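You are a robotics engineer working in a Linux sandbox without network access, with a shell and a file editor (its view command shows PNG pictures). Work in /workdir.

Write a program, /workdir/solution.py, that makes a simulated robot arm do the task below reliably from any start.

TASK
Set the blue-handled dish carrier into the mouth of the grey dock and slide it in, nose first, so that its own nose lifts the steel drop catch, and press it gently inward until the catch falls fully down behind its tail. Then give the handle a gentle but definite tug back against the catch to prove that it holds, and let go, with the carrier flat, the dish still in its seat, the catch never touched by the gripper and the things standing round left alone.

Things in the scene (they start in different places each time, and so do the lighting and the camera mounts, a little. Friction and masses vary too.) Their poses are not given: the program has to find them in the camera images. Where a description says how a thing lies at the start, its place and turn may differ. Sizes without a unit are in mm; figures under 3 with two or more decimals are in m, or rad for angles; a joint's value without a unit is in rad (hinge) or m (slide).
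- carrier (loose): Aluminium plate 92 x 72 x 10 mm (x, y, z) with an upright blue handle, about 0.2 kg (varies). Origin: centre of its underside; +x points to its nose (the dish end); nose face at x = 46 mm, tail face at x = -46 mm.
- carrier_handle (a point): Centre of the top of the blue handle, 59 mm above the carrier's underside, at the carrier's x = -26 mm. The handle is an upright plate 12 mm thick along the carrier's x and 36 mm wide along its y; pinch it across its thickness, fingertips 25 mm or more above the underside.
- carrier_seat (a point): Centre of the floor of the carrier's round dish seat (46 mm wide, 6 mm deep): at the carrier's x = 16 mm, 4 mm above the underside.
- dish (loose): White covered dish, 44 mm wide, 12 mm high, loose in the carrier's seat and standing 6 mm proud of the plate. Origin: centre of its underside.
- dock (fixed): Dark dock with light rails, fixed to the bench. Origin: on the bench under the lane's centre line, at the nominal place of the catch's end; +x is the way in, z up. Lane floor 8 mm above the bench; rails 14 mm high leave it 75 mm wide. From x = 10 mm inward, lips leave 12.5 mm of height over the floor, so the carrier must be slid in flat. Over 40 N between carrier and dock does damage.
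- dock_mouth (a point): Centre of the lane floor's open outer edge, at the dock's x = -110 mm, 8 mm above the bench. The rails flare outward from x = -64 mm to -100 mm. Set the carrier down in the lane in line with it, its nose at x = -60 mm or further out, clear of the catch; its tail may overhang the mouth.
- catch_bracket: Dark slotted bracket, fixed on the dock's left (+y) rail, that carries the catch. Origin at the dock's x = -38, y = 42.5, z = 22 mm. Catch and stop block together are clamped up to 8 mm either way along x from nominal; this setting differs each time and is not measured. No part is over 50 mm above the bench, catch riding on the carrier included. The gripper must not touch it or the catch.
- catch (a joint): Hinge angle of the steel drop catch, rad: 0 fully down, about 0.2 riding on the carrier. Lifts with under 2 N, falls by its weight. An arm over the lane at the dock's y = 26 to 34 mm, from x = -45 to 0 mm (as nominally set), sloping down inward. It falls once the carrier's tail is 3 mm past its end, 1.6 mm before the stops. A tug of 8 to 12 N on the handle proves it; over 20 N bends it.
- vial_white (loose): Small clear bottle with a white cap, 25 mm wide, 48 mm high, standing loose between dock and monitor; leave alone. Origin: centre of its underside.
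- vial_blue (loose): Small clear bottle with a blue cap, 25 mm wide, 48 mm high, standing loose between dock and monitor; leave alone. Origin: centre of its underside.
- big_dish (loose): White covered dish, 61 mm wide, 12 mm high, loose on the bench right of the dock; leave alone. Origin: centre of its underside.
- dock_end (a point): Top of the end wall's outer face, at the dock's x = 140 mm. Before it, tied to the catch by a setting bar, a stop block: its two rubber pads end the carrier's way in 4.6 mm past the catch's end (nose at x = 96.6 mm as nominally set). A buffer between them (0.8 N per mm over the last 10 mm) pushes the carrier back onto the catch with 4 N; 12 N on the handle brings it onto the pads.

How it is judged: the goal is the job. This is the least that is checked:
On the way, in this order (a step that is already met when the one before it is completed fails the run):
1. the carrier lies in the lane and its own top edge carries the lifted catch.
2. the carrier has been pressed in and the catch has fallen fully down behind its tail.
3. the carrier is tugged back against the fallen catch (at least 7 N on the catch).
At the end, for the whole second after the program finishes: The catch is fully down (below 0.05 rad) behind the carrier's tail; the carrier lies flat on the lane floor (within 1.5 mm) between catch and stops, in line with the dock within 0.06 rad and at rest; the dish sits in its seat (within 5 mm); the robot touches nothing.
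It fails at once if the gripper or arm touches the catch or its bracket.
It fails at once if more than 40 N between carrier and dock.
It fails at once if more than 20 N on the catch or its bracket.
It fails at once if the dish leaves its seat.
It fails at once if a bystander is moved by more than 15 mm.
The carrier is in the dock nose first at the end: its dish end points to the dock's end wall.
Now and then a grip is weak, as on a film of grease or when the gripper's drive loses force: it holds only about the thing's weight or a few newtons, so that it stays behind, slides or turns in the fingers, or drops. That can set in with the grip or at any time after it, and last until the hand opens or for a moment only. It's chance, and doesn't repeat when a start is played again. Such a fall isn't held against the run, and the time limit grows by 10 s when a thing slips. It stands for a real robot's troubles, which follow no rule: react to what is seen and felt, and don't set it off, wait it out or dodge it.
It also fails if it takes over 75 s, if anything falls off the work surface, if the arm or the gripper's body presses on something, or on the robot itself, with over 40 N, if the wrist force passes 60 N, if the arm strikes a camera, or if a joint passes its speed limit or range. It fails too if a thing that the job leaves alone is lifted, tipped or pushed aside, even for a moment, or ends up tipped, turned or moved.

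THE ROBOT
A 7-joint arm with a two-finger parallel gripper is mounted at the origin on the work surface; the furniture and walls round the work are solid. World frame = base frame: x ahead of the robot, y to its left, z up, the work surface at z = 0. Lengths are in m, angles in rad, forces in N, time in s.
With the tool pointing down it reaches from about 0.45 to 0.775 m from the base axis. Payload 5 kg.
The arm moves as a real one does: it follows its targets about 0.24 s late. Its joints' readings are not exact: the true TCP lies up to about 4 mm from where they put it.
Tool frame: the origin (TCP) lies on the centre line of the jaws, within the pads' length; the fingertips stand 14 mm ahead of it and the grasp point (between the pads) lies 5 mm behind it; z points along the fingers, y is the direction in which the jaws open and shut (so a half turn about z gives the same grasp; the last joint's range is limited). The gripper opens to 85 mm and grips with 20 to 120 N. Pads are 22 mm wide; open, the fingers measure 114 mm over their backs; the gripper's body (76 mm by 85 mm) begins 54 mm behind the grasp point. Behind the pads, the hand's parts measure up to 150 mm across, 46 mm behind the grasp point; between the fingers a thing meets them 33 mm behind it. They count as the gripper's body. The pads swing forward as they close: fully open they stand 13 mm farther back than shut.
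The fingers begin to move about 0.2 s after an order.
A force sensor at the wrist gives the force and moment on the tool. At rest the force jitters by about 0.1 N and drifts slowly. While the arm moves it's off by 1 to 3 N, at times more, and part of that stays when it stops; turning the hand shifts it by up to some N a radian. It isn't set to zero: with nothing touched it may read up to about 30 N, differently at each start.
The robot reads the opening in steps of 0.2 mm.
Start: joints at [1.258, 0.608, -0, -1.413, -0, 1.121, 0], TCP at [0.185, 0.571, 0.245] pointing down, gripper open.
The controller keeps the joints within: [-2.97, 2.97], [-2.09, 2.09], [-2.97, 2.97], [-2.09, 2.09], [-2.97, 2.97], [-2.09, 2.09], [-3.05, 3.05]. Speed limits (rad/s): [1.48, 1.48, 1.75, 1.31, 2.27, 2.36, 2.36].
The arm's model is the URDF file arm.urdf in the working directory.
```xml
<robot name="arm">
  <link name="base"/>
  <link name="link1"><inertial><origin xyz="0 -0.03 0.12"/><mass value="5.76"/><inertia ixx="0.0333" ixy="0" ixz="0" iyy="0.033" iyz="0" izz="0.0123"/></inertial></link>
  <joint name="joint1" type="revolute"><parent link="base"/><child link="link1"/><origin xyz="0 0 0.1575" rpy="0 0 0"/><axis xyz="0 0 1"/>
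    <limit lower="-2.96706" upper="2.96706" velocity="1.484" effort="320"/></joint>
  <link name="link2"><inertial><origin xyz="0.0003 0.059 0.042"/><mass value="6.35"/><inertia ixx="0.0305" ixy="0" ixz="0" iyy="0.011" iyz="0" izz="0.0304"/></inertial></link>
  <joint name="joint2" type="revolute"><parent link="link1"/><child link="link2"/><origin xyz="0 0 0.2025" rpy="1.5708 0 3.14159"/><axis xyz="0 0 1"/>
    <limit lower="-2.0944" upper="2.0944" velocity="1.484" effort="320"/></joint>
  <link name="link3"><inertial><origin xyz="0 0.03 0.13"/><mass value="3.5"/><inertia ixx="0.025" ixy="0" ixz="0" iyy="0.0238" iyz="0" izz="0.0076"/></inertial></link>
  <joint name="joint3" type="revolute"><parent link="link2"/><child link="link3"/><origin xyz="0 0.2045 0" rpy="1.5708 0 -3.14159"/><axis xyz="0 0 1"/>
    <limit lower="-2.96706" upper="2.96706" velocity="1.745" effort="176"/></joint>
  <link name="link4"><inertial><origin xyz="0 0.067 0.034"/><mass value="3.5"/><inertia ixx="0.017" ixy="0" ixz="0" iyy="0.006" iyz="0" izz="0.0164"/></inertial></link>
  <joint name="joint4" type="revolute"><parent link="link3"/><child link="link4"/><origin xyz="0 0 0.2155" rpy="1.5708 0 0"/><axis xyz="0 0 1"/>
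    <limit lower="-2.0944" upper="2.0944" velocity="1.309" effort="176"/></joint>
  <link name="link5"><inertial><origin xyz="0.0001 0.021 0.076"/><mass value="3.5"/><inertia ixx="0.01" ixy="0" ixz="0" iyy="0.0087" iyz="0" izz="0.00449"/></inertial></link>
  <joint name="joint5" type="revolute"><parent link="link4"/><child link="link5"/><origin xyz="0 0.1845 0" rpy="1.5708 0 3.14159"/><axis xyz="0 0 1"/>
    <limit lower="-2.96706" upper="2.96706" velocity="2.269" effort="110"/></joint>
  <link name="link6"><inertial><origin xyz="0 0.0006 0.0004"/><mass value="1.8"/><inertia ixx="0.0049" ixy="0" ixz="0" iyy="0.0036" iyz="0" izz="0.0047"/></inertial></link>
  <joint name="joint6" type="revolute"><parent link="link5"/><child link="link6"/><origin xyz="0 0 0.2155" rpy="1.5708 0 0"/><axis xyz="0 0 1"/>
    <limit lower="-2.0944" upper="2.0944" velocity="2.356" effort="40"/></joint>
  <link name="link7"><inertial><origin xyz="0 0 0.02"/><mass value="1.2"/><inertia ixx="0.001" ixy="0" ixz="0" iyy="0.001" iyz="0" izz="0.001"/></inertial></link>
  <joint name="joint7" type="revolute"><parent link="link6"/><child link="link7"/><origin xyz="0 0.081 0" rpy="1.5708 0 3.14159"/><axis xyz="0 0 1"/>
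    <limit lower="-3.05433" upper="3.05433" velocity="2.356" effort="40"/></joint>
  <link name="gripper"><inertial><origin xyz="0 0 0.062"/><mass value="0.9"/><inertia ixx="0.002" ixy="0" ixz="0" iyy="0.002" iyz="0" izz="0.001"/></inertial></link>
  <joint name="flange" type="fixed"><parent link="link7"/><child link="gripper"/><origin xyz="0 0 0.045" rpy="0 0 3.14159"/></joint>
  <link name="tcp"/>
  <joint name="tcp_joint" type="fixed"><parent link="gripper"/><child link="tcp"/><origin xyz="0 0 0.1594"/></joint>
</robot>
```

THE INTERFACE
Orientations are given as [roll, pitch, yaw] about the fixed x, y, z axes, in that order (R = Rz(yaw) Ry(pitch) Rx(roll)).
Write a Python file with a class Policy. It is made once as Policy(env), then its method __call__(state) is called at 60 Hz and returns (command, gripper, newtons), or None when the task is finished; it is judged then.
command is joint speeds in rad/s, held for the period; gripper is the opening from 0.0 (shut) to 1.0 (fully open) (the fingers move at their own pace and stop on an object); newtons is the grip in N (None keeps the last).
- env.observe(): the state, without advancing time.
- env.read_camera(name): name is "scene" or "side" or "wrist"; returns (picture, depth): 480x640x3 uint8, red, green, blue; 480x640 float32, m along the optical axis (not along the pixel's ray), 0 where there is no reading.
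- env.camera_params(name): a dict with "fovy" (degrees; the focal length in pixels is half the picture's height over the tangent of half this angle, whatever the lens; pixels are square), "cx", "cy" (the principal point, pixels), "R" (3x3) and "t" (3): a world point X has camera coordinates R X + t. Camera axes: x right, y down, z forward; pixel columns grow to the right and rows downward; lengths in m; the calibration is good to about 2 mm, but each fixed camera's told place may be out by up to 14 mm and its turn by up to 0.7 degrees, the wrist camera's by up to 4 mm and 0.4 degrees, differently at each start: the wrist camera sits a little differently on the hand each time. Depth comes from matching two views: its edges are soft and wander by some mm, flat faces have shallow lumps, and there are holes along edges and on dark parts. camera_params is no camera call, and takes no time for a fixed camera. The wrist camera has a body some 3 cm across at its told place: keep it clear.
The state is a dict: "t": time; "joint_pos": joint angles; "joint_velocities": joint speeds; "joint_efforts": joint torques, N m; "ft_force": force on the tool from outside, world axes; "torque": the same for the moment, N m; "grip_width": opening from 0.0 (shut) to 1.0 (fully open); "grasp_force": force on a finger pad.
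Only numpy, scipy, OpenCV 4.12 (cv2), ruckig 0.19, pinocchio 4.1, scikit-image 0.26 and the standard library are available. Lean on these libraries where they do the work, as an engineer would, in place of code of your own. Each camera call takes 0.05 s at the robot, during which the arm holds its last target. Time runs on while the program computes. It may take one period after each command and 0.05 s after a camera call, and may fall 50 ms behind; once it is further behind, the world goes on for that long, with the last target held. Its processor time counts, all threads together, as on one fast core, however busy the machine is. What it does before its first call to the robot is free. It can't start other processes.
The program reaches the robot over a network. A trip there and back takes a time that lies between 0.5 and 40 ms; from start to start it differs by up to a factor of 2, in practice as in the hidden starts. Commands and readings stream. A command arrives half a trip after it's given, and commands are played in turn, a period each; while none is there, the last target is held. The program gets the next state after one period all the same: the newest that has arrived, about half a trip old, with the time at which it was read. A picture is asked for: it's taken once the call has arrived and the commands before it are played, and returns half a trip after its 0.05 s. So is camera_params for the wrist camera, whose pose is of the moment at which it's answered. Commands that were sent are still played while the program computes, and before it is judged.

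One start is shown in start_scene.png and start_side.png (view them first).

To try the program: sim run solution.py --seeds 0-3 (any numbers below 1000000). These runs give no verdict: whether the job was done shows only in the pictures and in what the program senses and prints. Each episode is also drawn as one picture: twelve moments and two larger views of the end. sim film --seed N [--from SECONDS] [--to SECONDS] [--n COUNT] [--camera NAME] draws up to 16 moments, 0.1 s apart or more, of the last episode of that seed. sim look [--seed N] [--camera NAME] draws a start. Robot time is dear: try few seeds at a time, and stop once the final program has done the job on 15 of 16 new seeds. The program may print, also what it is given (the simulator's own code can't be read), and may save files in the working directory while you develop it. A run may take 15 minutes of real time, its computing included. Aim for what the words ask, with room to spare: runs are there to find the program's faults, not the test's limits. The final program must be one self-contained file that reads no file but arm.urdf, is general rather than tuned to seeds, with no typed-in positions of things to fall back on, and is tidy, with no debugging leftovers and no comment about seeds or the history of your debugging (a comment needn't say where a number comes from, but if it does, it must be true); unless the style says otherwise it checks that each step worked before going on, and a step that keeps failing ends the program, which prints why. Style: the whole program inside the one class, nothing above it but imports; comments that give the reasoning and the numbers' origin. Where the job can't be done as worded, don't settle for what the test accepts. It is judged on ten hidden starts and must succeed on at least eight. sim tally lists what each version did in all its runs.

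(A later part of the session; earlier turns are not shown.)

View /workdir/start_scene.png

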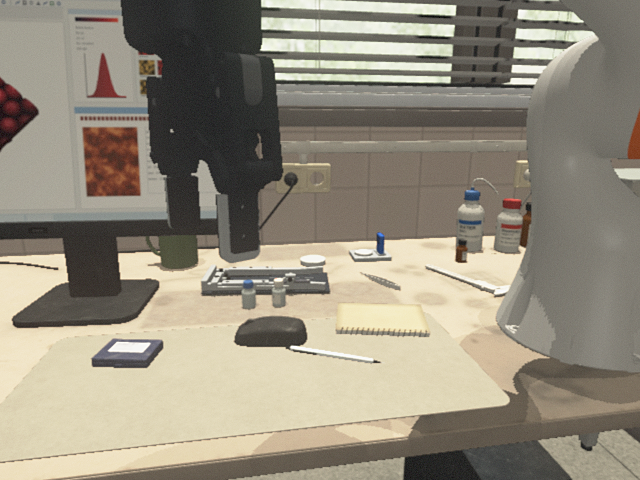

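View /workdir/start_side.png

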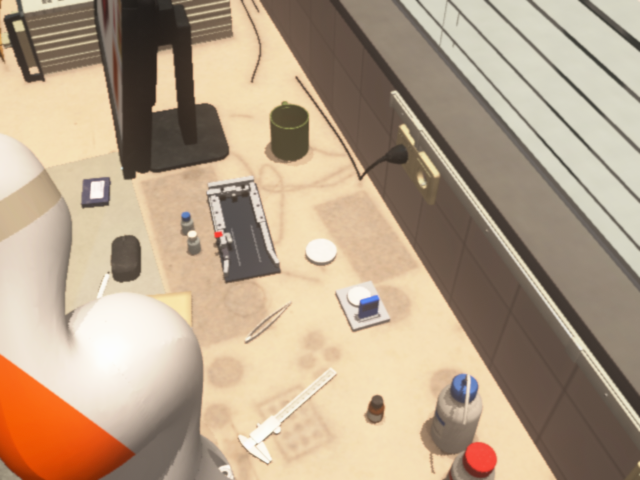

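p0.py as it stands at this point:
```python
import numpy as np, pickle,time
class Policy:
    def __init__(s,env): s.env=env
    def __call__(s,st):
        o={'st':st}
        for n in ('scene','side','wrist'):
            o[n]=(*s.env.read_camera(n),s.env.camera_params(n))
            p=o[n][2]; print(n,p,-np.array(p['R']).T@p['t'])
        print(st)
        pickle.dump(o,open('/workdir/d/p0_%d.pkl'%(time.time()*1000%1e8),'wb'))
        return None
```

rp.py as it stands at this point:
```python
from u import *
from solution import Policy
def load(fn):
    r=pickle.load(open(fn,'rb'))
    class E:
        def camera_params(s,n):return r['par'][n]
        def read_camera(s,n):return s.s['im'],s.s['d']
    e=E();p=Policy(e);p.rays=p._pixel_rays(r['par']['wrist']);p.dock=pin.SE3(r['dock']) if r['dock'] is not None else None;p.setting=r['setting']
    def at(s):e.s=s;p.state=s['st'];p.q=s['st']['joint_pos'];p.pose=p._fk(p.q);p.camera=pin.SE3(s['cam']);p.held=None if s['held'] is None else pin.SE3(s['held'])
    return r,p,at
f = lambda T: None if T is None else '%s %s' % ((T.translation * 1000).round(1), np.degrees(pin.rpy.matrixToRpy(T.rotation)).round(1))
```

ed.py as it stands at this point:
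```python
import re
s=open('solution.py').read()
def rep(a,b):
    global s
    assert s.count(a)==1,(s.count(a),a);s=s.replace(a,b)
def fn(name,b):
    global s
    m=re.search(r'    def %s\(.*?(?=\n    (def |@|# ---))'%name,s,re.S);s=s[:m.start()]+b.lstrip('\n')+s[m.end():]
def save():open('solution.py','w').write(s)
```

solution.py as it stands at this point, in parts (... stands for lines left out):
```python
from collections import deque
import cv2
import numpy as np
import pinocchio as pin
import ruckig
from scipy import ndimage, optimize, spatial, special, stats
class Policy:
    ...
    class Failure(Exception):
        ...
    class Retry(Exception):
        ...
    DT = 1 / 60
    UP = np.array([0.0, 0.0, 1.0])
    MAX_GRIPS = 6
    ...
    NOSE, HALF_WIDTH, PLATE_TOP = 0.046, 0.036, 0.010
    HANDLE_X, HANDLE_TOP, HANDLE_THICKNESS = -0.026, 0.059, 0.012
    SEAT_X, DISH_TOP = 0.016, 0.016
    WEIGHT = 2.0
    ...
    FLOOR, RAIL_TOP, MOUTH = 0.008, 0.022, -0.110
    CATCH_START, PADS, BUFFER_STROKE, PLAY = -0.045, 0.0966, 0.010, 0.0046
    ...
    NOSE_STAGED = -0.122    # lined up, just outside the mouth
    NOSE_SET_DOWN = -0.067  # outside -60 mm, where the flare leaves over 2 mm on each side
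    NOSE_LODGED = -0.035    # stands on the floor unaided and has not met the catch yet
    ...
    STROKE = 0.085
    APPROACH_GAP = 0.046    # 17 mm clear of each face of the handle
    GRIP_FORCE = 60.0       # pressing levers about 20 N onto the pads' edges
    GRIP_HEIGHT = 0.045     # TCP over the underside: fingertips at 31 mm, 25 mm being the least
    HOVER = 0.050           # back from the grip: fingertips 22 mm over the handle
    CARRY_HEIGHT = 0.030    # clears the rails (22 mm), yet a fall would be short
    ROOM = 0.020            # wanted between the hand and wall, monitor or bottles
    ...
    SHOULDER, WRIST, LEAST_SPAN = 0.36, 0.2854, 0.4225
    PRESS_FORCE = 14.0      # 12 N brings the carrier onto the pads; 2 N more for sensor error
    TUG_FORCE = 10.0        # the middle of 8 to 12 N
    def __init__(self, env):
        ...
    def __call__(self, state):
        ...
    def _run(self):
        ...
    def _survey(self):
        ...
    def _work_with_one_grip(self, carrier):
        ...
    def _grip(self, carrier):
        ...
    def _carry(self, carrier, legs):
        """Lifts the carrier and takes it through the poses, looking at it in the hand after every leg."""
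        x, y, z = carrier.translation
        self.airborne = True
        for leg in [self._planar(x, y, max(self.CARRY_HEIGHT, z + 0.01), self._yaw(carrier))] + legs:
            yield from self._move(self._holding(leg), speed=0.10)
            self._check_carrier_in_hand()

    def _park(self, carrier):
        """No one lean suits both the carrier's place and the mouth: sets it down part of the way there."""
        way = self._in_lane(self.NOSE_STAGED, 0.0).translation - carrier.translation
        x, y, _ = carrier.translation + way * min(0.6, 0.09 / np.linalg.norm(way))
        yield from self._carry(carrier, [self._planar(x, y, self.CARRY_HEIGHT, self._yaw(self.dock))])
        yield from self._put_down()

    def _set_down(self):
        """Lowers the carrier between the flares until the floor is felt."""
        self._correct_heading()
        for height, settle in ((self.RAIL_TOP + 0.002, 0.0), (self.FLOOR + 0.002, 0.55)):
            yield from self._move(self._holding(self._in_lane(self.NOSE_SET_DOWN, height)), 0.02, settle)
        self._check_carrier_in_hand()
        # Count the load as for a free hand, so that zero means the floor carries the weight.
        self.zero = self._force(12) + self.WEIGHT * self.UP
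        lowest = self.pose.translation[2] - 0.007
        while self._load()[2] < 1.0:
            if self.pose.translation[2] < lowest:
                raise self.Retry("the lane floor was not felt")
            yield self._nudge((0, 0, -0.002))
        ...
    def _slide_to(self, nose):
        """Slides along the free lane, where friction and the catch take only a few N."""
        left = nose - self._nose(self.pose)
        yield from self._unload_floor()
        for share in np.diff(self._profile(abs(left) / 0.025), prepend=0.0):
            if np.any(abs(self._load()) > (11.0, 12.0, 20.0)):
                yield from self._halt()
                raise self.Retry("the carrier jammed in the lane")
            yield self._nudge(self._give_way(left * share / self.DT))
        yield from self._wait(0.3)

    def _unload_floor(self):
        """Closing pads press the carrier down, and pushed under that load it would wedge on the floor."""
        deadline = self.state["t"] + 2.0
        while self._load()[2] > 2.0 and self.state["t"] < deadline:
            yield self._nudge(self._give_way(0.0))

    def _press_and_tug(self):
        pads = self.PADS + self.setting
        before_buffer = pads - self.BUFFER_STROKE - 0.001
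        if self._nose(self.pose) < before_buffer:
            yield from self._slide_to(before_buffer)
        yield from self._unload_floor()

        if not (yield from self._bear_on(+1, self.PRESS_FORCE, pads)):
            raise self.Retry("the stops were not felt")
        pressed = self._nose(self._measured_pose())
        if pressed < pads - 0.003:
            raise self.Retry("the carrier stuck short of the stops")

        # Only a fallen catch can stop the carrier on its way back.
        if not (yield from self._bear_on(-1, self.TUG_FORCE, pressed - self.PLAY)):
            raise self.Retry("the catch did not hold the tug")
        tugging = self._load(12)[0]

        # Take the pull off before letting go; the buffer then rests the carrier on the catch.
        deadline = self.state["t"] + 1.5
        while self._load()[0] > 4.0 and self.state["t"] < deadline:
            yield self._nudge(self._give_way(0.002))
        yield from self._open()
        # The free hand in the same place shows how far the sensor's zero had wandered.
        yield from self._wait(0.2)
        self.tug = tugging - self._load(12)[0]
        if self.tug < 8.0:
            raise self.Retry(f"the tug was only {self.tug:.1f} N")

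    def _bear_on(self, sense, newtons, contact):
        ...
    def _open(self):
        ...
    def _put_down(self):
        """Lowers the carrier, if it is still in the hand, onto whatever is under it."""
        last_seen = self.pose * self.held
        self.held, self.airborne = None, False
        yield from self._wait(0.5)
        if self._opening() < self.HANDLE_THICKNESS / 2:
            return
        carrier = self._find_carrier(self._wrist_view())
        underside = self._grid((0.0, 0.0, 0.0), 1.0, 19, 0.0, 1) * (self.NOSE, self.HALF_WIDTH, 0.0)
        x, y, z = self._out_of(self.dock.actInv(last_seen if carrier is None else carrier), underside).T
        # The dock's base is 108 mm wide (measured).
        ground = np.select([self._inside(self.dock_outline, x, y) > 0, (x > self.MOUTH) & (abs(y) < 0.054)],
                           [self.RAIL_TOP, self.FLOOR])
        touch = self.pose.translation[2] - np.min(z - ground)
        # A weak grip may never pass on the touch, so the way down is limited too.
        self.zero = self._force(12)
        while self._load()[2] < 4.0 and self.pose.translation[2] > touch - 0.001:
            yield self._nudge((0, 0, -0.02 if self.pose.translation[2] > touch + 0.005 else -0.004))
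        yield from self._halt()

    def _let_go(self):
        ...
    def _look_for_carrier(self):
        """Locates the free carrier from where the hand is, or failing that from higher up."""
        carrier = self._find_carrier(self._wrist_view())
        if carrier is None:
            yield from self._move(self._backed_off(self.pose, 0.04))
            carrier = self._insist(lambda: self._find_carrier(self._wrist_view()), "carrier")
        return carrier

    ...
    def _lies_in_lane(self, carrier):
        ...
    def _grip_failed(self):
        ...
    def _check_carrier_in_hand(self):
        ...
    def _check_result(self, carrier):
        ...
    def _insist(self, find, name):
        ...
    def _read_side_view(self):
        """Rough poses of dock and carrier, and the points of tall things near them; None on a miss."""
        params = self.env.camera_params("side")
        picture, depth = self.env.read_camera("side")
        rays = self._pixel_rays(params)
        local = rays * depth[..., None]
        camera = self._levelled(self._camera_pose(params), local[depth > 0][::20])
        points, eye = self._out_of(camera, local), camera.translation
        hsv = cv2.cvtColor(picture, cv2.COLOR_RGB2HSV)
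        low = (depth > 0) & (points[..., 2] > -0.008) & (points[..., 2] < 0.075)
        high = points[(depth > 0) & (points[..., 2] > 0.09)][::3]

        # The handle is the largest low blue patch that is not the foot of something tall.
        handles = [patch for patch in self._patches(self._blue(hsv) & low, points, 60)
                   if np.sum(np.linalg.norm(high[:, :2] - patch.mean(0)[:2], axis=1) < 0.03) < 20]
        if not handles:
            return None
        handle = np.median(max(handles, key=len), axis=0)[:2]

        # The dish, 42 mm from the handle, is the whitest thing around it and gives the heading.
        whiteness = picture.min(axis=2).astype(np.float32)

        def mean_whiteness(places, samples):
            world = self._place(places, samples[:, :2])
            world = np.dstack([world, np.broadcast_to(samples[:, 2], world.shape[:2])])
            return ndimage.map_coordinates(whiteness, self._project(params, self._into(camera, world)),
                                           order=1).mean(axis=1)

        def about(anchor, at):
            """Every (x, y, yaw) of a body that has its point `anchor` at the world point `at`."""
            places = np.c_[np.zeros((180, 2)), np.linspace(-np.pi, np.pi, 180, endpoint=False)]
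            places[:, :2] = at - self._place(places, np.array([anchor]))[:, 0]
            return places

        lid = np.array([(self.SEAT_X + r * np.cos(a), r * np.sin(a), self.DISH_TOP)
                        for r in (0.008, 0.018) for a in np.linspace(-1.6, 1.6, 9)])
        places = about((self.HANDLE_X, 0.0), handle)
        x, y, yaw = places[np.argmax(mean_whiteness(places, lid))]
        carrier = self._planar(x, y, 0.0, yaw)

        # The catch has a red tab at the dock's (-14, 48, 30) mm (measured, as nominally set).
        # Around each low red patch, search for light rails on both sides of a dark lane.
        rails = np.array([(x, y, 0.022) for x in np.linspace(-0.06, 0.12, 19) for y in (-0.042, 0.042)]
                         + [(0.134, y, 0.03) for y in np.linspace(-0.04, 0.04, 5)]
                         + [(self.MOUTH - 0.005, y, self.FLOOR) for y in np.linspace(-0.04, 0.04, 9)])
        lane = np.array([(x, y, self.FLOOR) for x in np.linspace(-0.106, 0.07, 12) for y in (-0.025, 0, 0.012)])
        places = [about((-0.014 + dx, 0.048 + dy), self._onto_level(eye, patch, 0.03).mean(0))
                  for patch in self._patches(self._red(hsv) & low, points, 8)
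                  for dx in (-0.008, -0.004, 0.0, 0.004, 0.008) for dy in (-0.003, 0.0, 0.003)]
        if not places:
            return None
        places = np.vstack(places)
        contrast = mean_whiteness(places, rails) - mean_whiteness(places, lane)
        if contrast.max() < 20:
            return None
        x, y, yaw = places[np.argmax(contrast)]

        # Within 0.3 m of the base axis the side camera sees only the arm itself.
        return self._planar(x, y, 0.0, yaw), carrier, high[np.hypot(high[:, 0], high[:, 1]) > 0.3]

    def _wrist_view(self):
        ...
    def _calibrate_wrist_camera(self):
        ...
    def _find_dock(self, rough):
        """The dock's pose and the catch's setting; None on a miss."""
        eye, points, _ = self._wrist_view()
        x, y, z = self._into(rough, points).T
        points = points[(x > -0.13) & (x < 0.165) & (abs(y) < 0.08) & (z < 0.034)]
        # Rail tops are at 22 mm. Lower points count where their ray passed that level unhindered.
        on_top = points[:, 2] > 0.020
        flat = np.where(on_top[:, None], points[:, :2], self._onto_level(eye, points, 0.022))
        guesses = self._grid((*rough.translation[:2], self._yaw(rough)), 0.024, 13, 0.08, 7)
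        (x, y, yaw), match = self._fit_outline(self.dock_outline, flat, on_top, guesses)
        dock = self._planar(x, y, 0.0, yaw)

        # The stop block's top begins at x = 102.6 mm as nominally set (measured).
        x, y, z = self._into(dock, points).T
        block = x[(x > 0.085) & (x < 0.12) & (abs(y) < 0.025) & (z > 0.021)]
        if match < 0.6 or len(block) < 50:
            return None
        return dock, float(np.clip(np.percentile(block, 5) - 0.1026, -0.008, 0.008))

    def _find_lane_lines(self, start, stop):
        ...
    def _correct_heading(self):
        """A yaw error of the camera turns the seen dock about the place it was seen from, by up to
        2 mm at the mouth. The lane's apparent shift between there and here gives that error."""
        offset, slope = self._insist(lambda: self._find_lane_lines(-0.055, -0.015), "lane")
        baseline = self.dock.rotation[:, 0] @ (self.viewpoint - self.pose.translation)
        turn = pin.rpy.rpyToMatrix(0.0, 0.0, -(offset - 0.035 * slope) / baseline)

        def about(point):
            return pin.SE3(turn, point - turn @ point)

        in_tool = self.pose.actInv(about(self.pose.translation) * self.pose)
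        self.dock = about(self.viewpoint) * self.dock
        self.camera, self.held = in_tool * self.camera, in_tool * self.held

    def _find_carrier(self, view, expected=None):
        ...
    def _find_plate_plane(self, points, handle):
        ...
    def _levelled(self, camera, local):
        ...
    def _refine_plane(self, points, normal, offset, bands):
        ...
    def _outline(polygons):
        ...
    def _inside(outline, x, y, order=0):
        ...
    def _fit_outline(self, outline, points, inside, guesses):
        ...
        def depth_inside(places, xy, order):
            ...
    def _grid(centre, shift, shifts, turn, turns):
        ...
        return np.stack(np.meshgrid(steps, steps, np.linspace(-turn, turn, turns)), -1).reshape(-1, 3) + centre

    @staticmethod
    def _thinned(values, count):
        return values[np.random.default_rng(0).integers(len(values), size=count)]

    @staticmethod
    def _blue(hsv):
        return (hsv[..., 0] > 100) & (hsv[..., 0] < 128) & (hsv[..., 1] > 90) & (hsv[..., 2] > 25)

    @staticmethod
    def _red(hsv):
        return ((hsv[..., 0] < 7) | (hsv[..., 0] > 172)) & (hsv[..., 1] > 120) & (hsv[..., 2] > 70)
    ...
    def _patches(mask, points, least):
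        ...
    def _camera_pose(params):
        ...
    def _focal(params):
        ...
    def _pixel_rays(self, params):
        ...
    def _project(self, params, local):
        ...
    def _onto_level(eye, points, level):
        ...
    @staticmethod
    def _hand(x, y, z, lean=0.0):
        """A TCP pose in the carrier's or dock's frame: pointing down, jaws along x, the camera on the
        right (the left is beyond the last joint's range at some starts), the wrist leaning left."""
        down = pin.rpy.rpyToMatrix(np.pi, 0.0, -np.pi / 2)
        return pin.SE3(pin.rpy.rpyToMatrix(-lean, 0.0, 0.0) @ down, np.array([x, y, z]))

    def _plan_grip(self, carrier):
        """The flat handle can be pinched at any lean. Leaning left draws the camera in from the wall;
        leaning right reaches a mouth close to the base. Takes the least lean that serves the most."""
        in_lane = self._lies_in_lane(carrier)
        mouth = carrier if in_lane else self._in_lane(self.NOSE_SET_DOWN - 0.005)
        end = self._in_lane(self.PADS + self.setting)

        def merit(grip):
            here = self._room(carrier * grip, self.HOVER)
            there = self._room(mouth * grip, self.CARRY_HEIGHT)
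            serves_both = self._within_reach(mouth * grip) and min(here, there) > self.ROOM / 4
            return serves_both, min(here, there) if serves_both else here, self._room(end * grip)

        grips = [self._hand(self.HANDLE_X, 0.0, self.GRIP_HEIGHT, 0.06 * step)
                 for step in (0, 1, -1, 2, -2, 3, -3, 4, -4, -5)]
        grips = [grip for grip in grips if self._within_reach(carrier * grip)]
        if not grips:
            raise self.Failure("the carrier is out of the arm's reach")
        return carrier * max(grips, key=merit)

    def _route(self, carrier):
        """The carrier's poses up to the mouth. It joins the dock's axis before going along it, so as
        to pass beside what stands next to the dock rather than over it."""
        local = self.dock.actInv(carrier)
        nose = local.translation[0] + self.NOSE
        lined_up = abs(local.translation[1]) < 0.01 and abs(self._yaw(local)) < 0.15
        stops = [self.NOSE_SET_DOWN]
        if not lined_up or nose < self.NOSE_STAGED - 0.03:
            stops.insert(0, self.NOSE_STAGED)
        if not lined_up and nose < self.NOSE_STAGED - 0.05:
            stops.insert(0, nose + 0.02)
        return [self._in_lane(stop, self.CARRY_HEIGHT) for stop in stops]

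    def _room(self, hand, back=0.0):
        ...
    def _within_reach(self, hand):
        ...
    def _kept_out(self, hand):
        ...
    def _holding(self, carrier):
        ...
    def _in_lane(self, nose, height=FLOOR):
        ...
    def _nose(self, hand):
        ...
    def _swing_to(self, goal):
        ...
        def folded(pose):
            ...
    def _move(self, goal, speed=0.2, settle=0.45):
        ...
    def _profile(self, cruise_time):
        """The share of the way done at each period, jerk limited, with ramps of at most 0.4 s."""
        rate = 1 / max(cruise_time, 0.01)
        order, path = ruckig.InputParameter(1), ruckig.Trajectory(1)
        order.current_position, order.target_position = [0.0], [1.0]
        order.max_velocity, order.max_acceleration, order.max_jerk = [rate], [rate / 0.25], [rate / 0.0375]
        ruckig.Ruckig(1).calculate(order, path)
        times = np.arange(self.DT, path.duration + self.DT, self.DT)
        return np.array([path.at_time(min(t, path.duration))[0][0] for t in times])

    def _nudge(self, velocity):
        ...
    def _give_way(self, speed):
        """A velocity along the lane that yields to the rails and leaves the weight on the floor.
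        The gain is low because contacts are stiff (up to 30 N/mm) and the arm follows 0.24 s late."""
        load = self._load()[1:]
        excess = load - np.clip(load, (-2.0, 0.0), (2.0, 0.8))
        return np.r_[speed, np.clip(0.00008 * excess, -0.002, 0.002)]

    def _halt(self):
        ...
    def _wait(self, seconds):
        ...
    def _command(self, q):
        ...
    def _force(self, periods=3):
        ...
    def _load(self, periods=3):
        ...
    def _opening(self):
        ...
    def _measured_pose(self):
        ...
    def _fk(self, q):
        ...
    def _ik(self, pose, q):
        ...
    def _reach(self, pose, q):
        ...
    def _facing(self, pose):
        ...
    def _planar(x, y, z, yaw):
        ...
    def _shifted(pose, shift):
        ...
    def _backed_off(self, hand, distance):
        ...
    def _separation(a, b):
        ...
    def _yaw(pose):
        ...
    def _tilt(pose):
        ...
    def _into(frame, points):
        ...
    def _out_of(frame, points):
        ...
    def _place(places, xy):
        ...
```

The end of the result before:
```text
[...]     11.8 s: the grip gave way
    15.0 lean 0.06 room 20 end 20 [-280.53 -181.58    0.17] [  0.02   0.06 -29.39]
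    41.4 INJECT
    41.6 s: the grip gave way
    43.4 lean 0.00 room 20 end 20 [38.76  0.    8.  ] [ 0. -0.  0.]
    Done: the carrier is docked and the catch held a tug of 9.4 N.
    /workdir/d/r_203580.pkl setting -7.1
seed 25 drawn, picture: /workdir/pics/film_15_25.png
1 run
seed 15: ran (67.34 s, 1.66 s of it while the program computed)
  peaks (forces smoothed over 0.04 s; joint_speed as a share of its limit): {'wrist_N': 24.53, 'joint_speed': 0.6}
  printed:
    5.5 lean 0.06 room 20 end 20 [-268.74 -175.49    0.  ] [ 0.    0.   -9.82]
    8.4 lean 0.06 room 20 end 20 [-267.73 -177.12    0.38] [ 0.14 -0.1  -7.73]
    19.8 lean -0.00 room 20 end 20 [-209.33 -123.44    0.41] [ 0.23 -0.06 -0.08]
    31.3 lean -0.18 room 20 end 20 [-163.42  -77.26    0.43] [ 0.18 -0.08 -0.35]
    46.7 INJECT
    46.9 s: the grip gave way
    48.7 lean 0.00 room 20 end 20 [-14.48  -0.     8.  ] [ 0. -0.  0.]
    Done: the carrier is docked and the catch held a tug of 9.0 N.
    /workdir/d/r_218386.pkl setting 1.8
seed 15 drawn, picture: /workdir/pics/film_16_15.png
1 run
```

```bash
cd /workdir; python3 tr.py 3; for s in 0 8 22; do sim run p0.py --seeds $s | head -1; done; cat > a.py <<'E'
from rp import *
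S=[pickle.load(open(x,'rb'))['side'] for x in glob.glob('d/p0*')]
for x in glob.glob('d/r_*'):
    r=pickle.load(open(x,'rb'));S.append((r['shots'][0]['im'],r['shots'][0]['d'],r['par']['side']))
p=Policy(None)
for im,d,pa in S:
    l=p._pixel_rays(pa)*d[...,None];c=p._levelled(p._camera_pose(pa),l[d>0][::20]);P=p._out_of(c,l);h=cv2.cvtColor(im,cv2.COLOR_RGB2HSV)
    b=(h[...,0]>100)&(h[...,0]<128)&(h[...,2]>25)&(d>0)&(P[...,2]<.075)
    print([sorted([len(x) for x in p._patches(b&(h[...,1]>s)&(P[...,2]>z),P,20)])[::-1] for s,z in((90,-.008),(65,.018))],[len(x) for x in p._patches(p._red(h)&(d>0)&(P[...,2]<.075),P,8)])
E
OMP_NUM_THREADS=1 python3 a.py
```

View /workdir/m.png

```text
seed 0: ran (1.46 s)
seed 8: ran (1.46 s)
seed 22: ran (1.46 s)
[[369, 54], [371, 58]] [60, 67]
[[128, 34], [250, 43]] [53]
[[137, 41], [245, 52]] [61]
[[416, 62], [401, 67]] [46, 34]
[[157, 41], [208, 48]] [47]
[[255, 50], [322, 54]] [48, 67]
[[375, 56], [357, 59]] [49]
[[407, 57], [418, 62]] [56]
[[304, 48], [365, 52]] [50]
[[336, 64], [319, 70]] [48]
[[302, 53], [287, 58]] [52, 8]
[[375, 55], [370, 58]] [58, 45]
```

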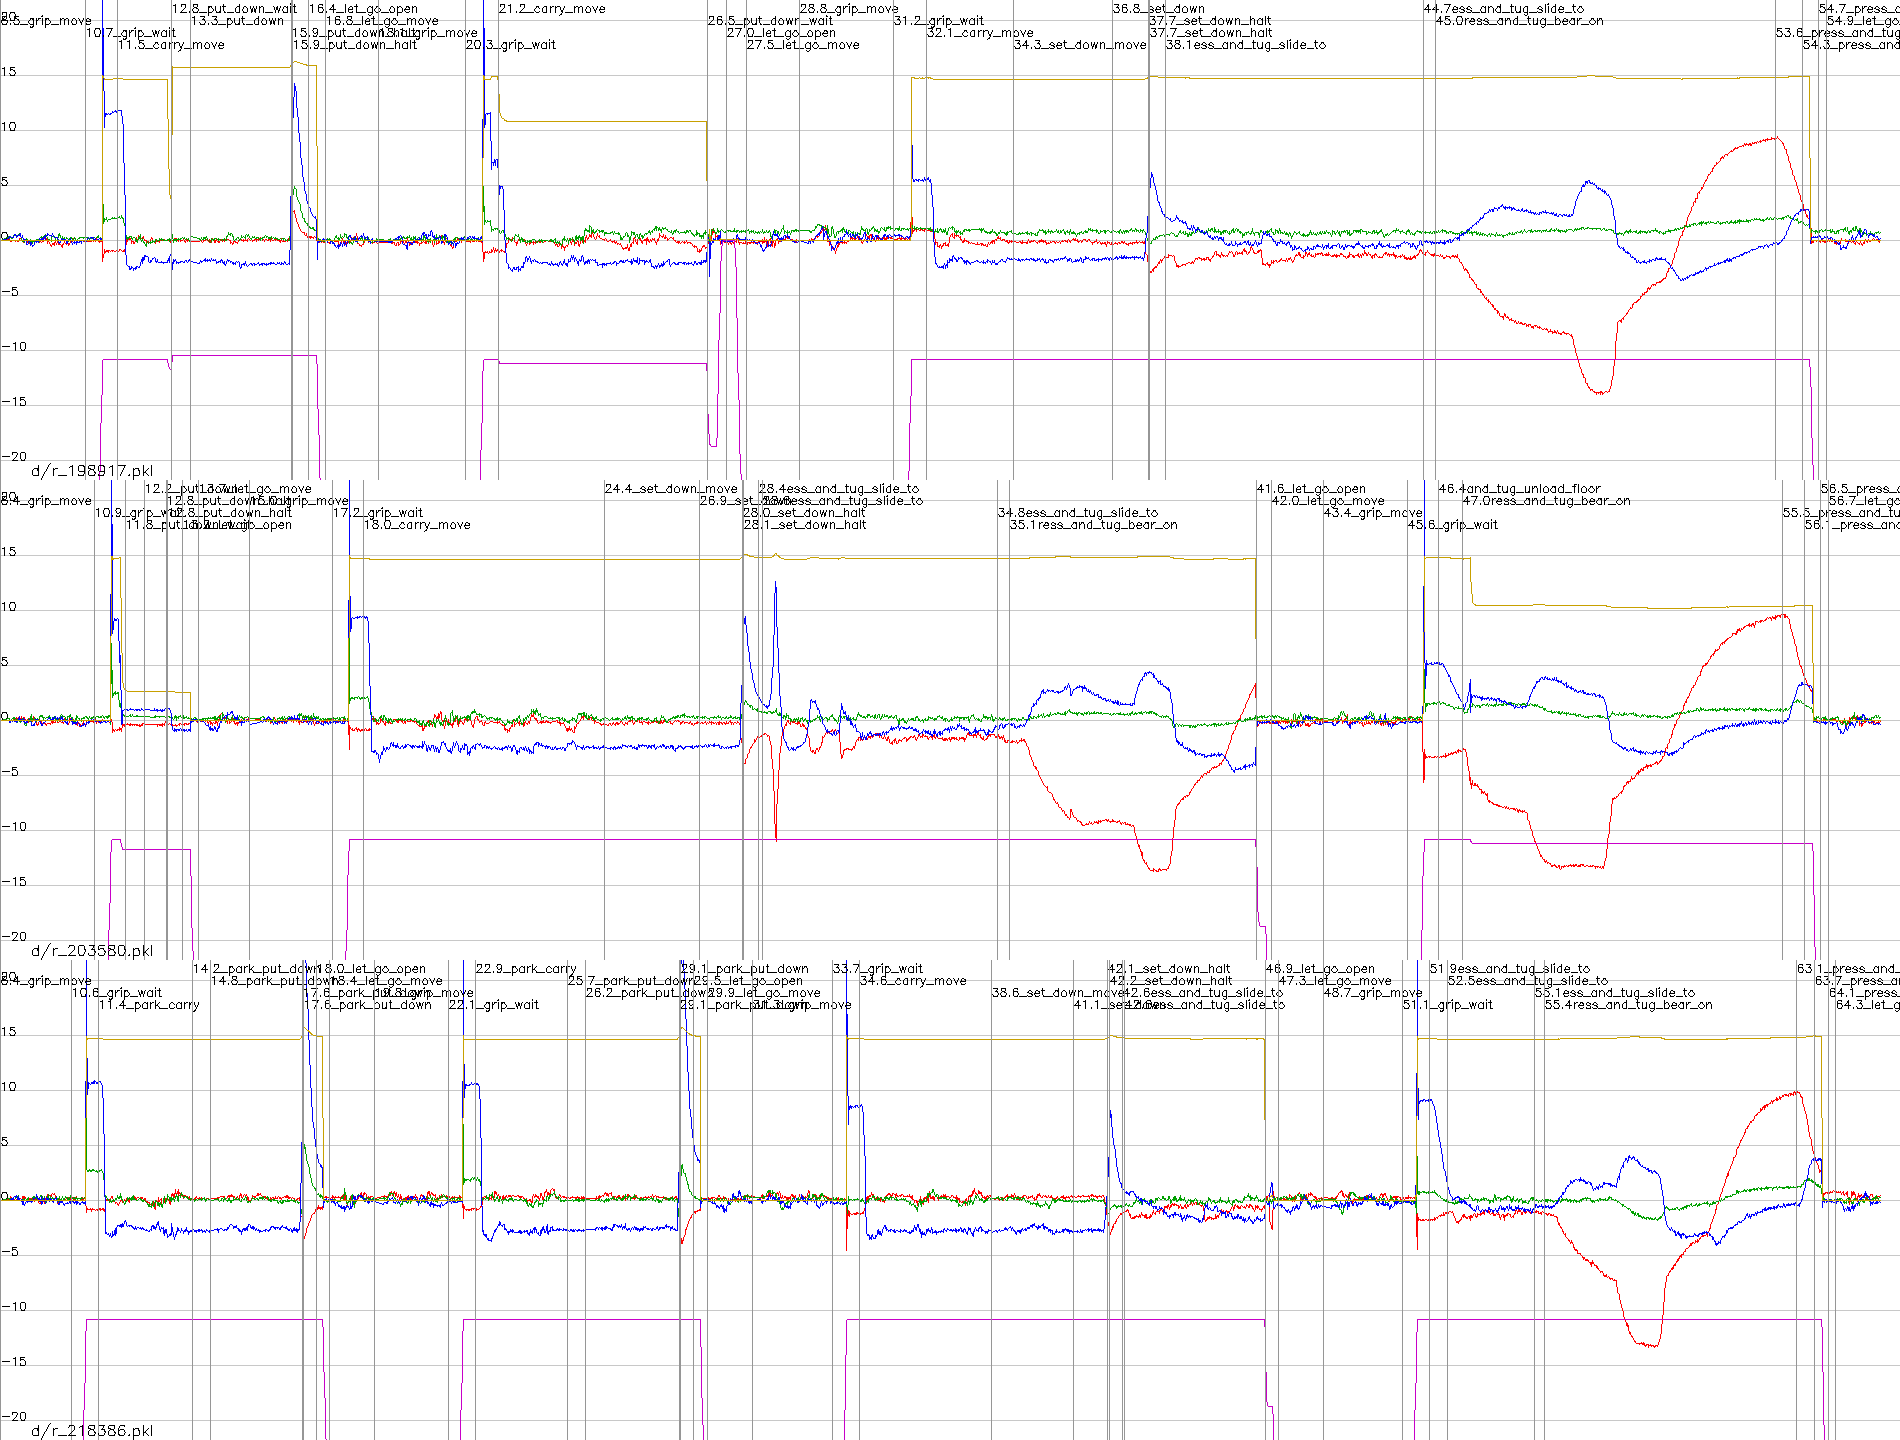

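```bash
cd /workdir; python3 tr.py 203580 28.3 29.6 3; python3 tr.py 227837 19.7 20.6 3
```

```text
28.32 [-66.72   0.27   0.34] [-66.79   0.3    0.32] [-2.2  1.   3.4] 10.9 59 ['_wait']
28.37 [-66.72   0.27   0.34] [-66.81   0.26   0.33] [-2.   0.9  2.9] 10.9 59 ['_wait']
28.42 [-66.72   0.27   0.34] [-66.79   0.29   0.33] [-1.6  1.   2.2] 10.9 59 ['_wait']
28.52 [-66.72   0.27   0.35] [-66.78   0.28   0.35] [-1.5  0.8  1.6] 10.9 59 ['_unload_floor']
28.57 [-66.72   0.27   0.35] [-66.78   0.29   0.35] [-1.4  0.6  1.5] 10.9 59 ['_slide_to']
28.62 [-66.66   0.27   0.36] [-66.81   0.28   0.34] [-1.3  0.7  1.4] 10.9 59 ['_slide_to']
28.67 [-66.46   0.27   0.36] [-66.79   0.29   0.34] [-1.3  0.7  1.1] 10.9 59 ['_slide_to']
28.72 [-66.04   0.27   0.36] [-66.79   0.28   0.34] [-1.4  0.8  1.3] 10.9 59 ['_slide_to']
28.77 [-65.37   0.27   0.37] [-66.76   0.32   0.34] [-2.   0.7  2. ] 10.9 59 ['_slide_to']
28.82 [-64.46   0.27   0.38] [-66.7    0.3    0.36] [-3.8  0.6  4.2] 10.9 59 ['_slide_to']
28.87 [-63.35   0.27   0.4 ] [-66.63   0.28   0.36] [-7.   0.7  8.5] 10.9 60 ['_slide_to']
28.92 [-62.14   0.27   0.44] [-66.51   0.31   0.37] [-11.1   1.1  11.7] 10.9 61 ['_slide_to']
28.97 [-60.89   0.27   0.47] [-65.89   0.26   0.4 ] [-5.8  0.4  5.8] 10.9 60 ['_slide_to']
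29.02 [-59.64   0.27   0.49] [-65.     0.26   0.39] [-3.3  0.4  2.7] 10.9 59 ['_slide_to']
29.07 [-58.39   0.27   0.49] [-64.03   0.28   0.39] [-1.6  0.3 -0.3] 10.9 59 ['_slide_to']
29.12 [-57.14   0.27   0.49] [-62.97   0.29   0.4 ] [-1.   0.4 -1.6] 10.9 59 ['_slide_to']
29.17 [-55.89   0.27   0.49] [-61.88   0.28   0.41] [-0.5  0.1 -2.1] 10.9 58 ['_slide_to']
29.22 [-54.64   0.27   0.48] [-60.73   0.31   0.42] [-0.   0.4 -2.5] 10.9 58 ['_slide_to']
29.27 [-53.39   0.27   0.47] [-59.58   0.29   0.42] [-0.3  0.2 -2.8] 10.9 58 ['_slide_to']
29.32 [-52.14   0.27   0.46] [-58.4    0.29   0.43] [-0.1 -0.1 -2.6] 10.9 58 ['_slide_to']
29.37 [-50.89   0.27   0.45] [-57.18   0.3    0.42] [-0.2 -0.  -2.7] 10.9 58 ['_slide_to']
29.42 [-49.64   0.27   0.45] [-55.98   0.28   0.43] [-0.3 -0.1 -2.7] 10.9 58 ['_slide_to']
29.47 [-48.39   0.27   0.44] [-54.74   0.3    0.42] [-0.2 -0.1 -2.5] 10.9 58 ['_slide_to']
29.52 [-47.14   0.27   0.43] [-53.53   0.31   0.4 ] [-0.3  0.2 -2.5] 10.9 58 ['_slide_to']
29.57 [-45.89   0.27   0.42] [-52.27   0.29   0.42] [-0.6  0.1 -2.4] 10.9 58 ['_slide_to']
19.77 [-66.58   0.29   0.56] [-66.66   0.28   0.54] [-0.3 -0.4  1.8] 10.9 59 ['_unload_floor']
19.82 [-66.56   0.29   0.57] [-66.66   0.28   0.55] [-0.3 -0.6  1.6] 10.9 59 ['_slide_to']
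19.87 [-66.47   0.29   0.57] [-66.67   0.26   0.55] [-0.2 -0.7  1.4] 10.9 59 ['_slide_to']
19.92 [-66.2    0.29   0.58] [-66.66   0.28   0.55] [-0.2 -0.6  1.4] 10.9 59 ['_slide_to']
19.97 [-65.7    0.29   0.58] [-66.64   0.28   0.57] [-0.5 -0.6  1.6] 10.9 59 ['_slide_to']
20.02 [-64.95   0.29   0.59] [-66.61   0.32   0.55] [-1.4 -0.8  2.7] 10.9 59 ['_slide_to']
20.07 [-63.97   0.29   0.6 ] [-66.56   0.28   0.56] [-3.8 -1.1  6. ] 10.9 59 ['_slide_to']
20.12 [-62.81   0.29   0.63] [-66.42   0.29   0.58] [-4.8 -0.6  7. ] 10.9 60 ['_slide_to']
20.17 [-61.58   0.29   0.65] [-65.99   0.28   0.58] [-3.2 -0.7  4.9] 10.9 60 ['_slide_to']
20.22 [-60.33   0.29   0.66] [-65.31   0.3    0.59] [-2.1 -0.6  3.1] 10.9 59 ['_slide_to']
20.27 [-59.08   0.29   0.67] [-64.48   0.3    0.59] [-1.  -0.7  1.2] 10.9 59 ['_slide_to']
20.32 [-57.83   0.29   0.68] [-63.5    0.28   0.61] [-0.5 -0.9  0. ] 10.9 59 ['_slide_to']
20.37 [-56.58   0.29   0.68] [-62.48   0.29   0.6 ] [-0.1 -0.7 -0.7] 10.9 59 ['_slide_to']
20.42 [-55.33   0.29   0.67] [-61.38   0.3    0.61] [ 0.3 -0.6 -1.3] 10.9 59 ['_slide_to']
20.47 [-54.08   0.29   0.67] [-60.24   0.3    0.61] [ 0.4 -0.3 -1.2] 10.9 59 ['_slide_to']
20.52 [-52.83   0.29   0.67] [-59.05   0.29   0.63] [ 0.6 -0.5 -1.8] 10.9 59 ['_slide_to']
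20.57 [-51.58   0.29   0.66] [-57.87   0.32   0.62] [ 0.6 -0.8 -2. ] 10.9 59 ['_slide_to']
```

```bash
cd /workdir; cat > a.py <<'E'
from ed import *
fn('_unload_floor','''
    def _unload_floor(self):
        """A carrier that is pressed down pitches and wedges when pushed off, so the hand first takes
        part of its weight, a matter of 0.1 mm or so. _give_way hands it back to the floor."""
        deadline = self.state["t"] + 2.0
        while self._load()[2] > -0.5 and self.state["t"] < deadline:
            yield self._nudge(self._give_way(0.0) + 0.0002 * self.UP)
''')
rep('(11.0, 12.0, 20.0)','(13.0, 13.0, 20.0)')
rep('0.00008 * excess','0.00007 * excess')
rep('''            yield from self._slide_to(before_buffer)
        yield from self._unload_floor()''','''            yield from self._slide_to(before_buffer)
        else:
            yield from self._unload_floor()''')
rep('self._load()[2] < 4.0 and','self._load()[2] < 3.0 and')
rep('touch + 0.005 else -0.004','touch + 0.003 else -0.0025')
fn('_park','''
    def _park(self, carrier):
        """No one lean suits both the carrier's place and the mouth: sets it down on the way there,
        short of the dock's base, where the next grip has the most room."""
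        start, stop = self.dock.actInv(carrier).translation, np.array([self.NOSE_STAGED - self.NOSE, 0.0, 0.0])
        places = [self._kept_out(self._holding(self.dock * self._planar(x, y, 0.0, 0.0))) * self.held
                  for x, y, _ in np.linspace(start, stop, 9)[2:]]
        places = [place for place in places
                  if self.dock.actInv(place).translation[0] + self.NOSE < self.MOUTH - 0.005]
        if not places:
            raise self.Failure("there is no place to change the grip")
        place = max(places, key=lambda place: self._best_grip(place)[0])
        yield from self._carry(carrier, [self._shifted(place, self.CARRY_HEIGHT * self.UP)])
        yield from self._put_down()
''')
rep('''    def _plan_grip(self, carrier):
        """The flat handle can be pinched at any lean. Leaning left draws the camera in from the wall;
        leaning right reaches a mouth close to the base. Takes the least lean that serves the most."""''','''    def _plan_grip(self, carrier):
        return carrier * self._best_grip(carrier)[1]

    def _best_grip(self, carrier):
        """The merit and the pose on the carrier of the best grip; among equals, the most upright.
        The flat handle can be pinched at any lean. Leaning left draws the camera in from the wall;
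        leaning right reaches a mouth close to the base."""''')
rep('return carrier * max(grips, key=merit)','return max(((merit(grip), grip) for grip in grips), key=lambda pair: pair[0])')
rep('''    def _blue(hsv):''','''    def _blue(hsv, saturation=90):''');rep('(hsv[..., 1] > 90)','(hsv[..., 1] > saturation)')
rep('''tall.
        handles = [patch for patch in self._patches(self._blue(hsv) & low, points, 60)''','''tall. Glare pales
        # it almost to the bluish grey of the lane floor, which its height rules out.
        blue = self._blue(hsv, saturation=65) & low & (points[..., 2] > 0.018)
        handles = [patch for patch in self._patches(blue, points, 80)''')
rep('''            yield from self._move(self._backed_off(self.pose, 0.04))''','''            yield from self._move(self._backed_off(self.pose, 0.025))''')
rep('''It joins the dock's axis before going along it, so as
        to pass beside what stands next to the dock rather than over it."""''','''Reach permitting, it joins the dock's axis before going
        along it, so as to pass beside what stands next to the dock rather than over it."""''')
rep('self._onto_level(eye, points, 0.022)','self._onto_level(eye, points, self.RAIL_TOP)')
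rep('(x, y, 0.022) for','(x, y, self.RAIL_TOP) for')
rep('''        baseline = self''','''        shift = offset - 0.035 * slope  # in the middle of that stretch
        baseline = self''');rep('-(offset - 0.035 * slope) / baseline','-shift / baseline')
rep('''by up to
        2 mm at the mouth''','''by some
        2 mm at the mouth''')
rep('with ramps of at most 0.4 s','with ramps of 0.4 s at most')
save()
E
python3 a.py; OMP_NUM_THREADS=1 python3 kin.py | grep -v ^park | cut -c1-700; python3 -c "
import numpy as np;print(np.sqrt(.42**2+.4**2+2*.42*.4*np.cos(2.06)))"; cat solution.py tail.py > dev.py; sim run dev.py --seeds 15; sim run dev.py --seeds 25; python3 tr.py 2
```

View /workdir/m.png

```text
room -0.001 0.12 [569.1  17.8   0. ] [ 0.  -0.  27.2] [ 365.9 -304.2    0. ] [ 0.  -0.  76.3] -0.001 0.02
room 0.007 0.0 [522.1  96.6   0. ] [ 0.  -0.  48.8] [ 406.8 -275.8    0. ] [ 0.   0.  -9.1] 0.007 0.02
room 0.006 0.06 [559.2  39.7   0. ] [ 0.  -0.  27.2] [ 406.6 -289.6    0. ] [ 0.  -0.   1.3] 0.008 0.02
room 0.007 0.06 [522.1  25.2   0. ] [ 0.  -0.  52.9] [ 445.  -241.4    0. ] [ 0. -0. 31.] 0.009 0.02
room 0.006 -0.12 [530.5  89.5   0. ] [ 0.  -0.  33.9] [ 434.8 -202.2    0. ] [ 0. -0.  5.] 0.006 0.02
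room 0.005 0.0 [517.9 118.2   0. ] [ 0.  -0.  49.7] [ 386. -291.    0.] [ 0.  -0.  10.8] 0.005 0.02
room 0.004 0.0 [580.2  25.7   0. ] [ 0.  -0.  50.8] [ 345.4 -288.8    0. ] [ 0.  -0.  15.1] 0.004 0.02
room 0.008 0.06 [585.9  87.    0. ] [ 0.  -0.  33.1] [ 351.8 -287.6    0. ] [ 0.  -0.  26.1] 0.008 0.02
room 0.005 0.12 [561.9   4.3   0. ] [ 0.  -0.  37.2] [ 423.8 -276.7    0. ] [ 0.  -0.  49.5] 0.008 0.02
room 0.007 0.0 [528.8  21.1   0. ] [ 0.  -0.  45.7] [ 460.1 -183.8    0. ] [ 0.  -0.  61.8] 0.008 0.02
room 0.003 -0.06 [569.6  28.3   0. ] [ 0.  -0.  42.2] [ 341.9 -278.6    0. ] [ 0.  -0.  70.7] 0.003 0.02
[((np.float64(-0.18), 1), 3), ((np.float64(-0.12), 0), 1), ((np.float64(-0.12), 1), 3), ((np.float64(-0.06), 0), 6), ((np.float64(-0.06), 1), 5), ((np.float64(0.0), 0), 78), ((np.float64(0.0), 1), 4), ((np.float64(0.06), 0), 33), ((np.float64(0.06), 1), 4), ((np.float64(0.12), 0), 18), ((np.float64(0.12), 1), 1), ((np.float64(0.18), 0), 6), ((np.float64(0.24), 0), 3)]
0.4224995074405717
seed 15: ran (62.08 s, 1.25 s of it while the program computed)
  peaks (forces smoothed over 0.04 s; joint_speed as a share of its limit): {'wrist_N': 14.27, 'joint_speed': 0.6}
  printed:
    5.6 lean 0.06 room 20 end 20 [-268.77 -175.67    0.  ] [ 0.    0.   -9.83]
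    8.4 lean 0.06 room 20 end 20 [-267.71 -177.1     0.35] [ 0.1  -0.11 -7.82]
    19.4 lean 0.00 room 20 end 20 [-239.51 -138.61    0.43] [ 0.19 -0.1  -0.44]
    30.9 lean -0.18 room 18 end 20 [-172.27  -83.72    0.42] [ 0.16 -0.09 -0.1 ]
    Done: the carrier is docked and the catch held a tug of 9.4 N.
    /workdir/d/r_218386.pkl setting 1.8
seed 15 drawn, picture: /workdir/pics/film_20_15.png
1 run
seed 25: ran (42.19 s, 0.59 s of it while the program computed)
  peaks (forces smoothed over 0.04 s; joint_speed as a share of its limit): {'wrist_N': 13.77, 'joint_speed': 0.6}
  printed:
    5.5 lean 0.06 room 20 end 20 [-287.04 -183.51    0.  ] [  0.     0.   -41.95]
    8.3 lean 0.06 room 20 end 20 [-280.93 -181.82    0.09] [ -0.08   0.11 -29.6 ]
    Done: the carrier is docked and the catch held a tug of 9.7 N.
    /workdir/d/r_203580.pkl setting -7.4
seed 25 drawn, picture: /workdir/pics/film_21_25.png
1 run
```

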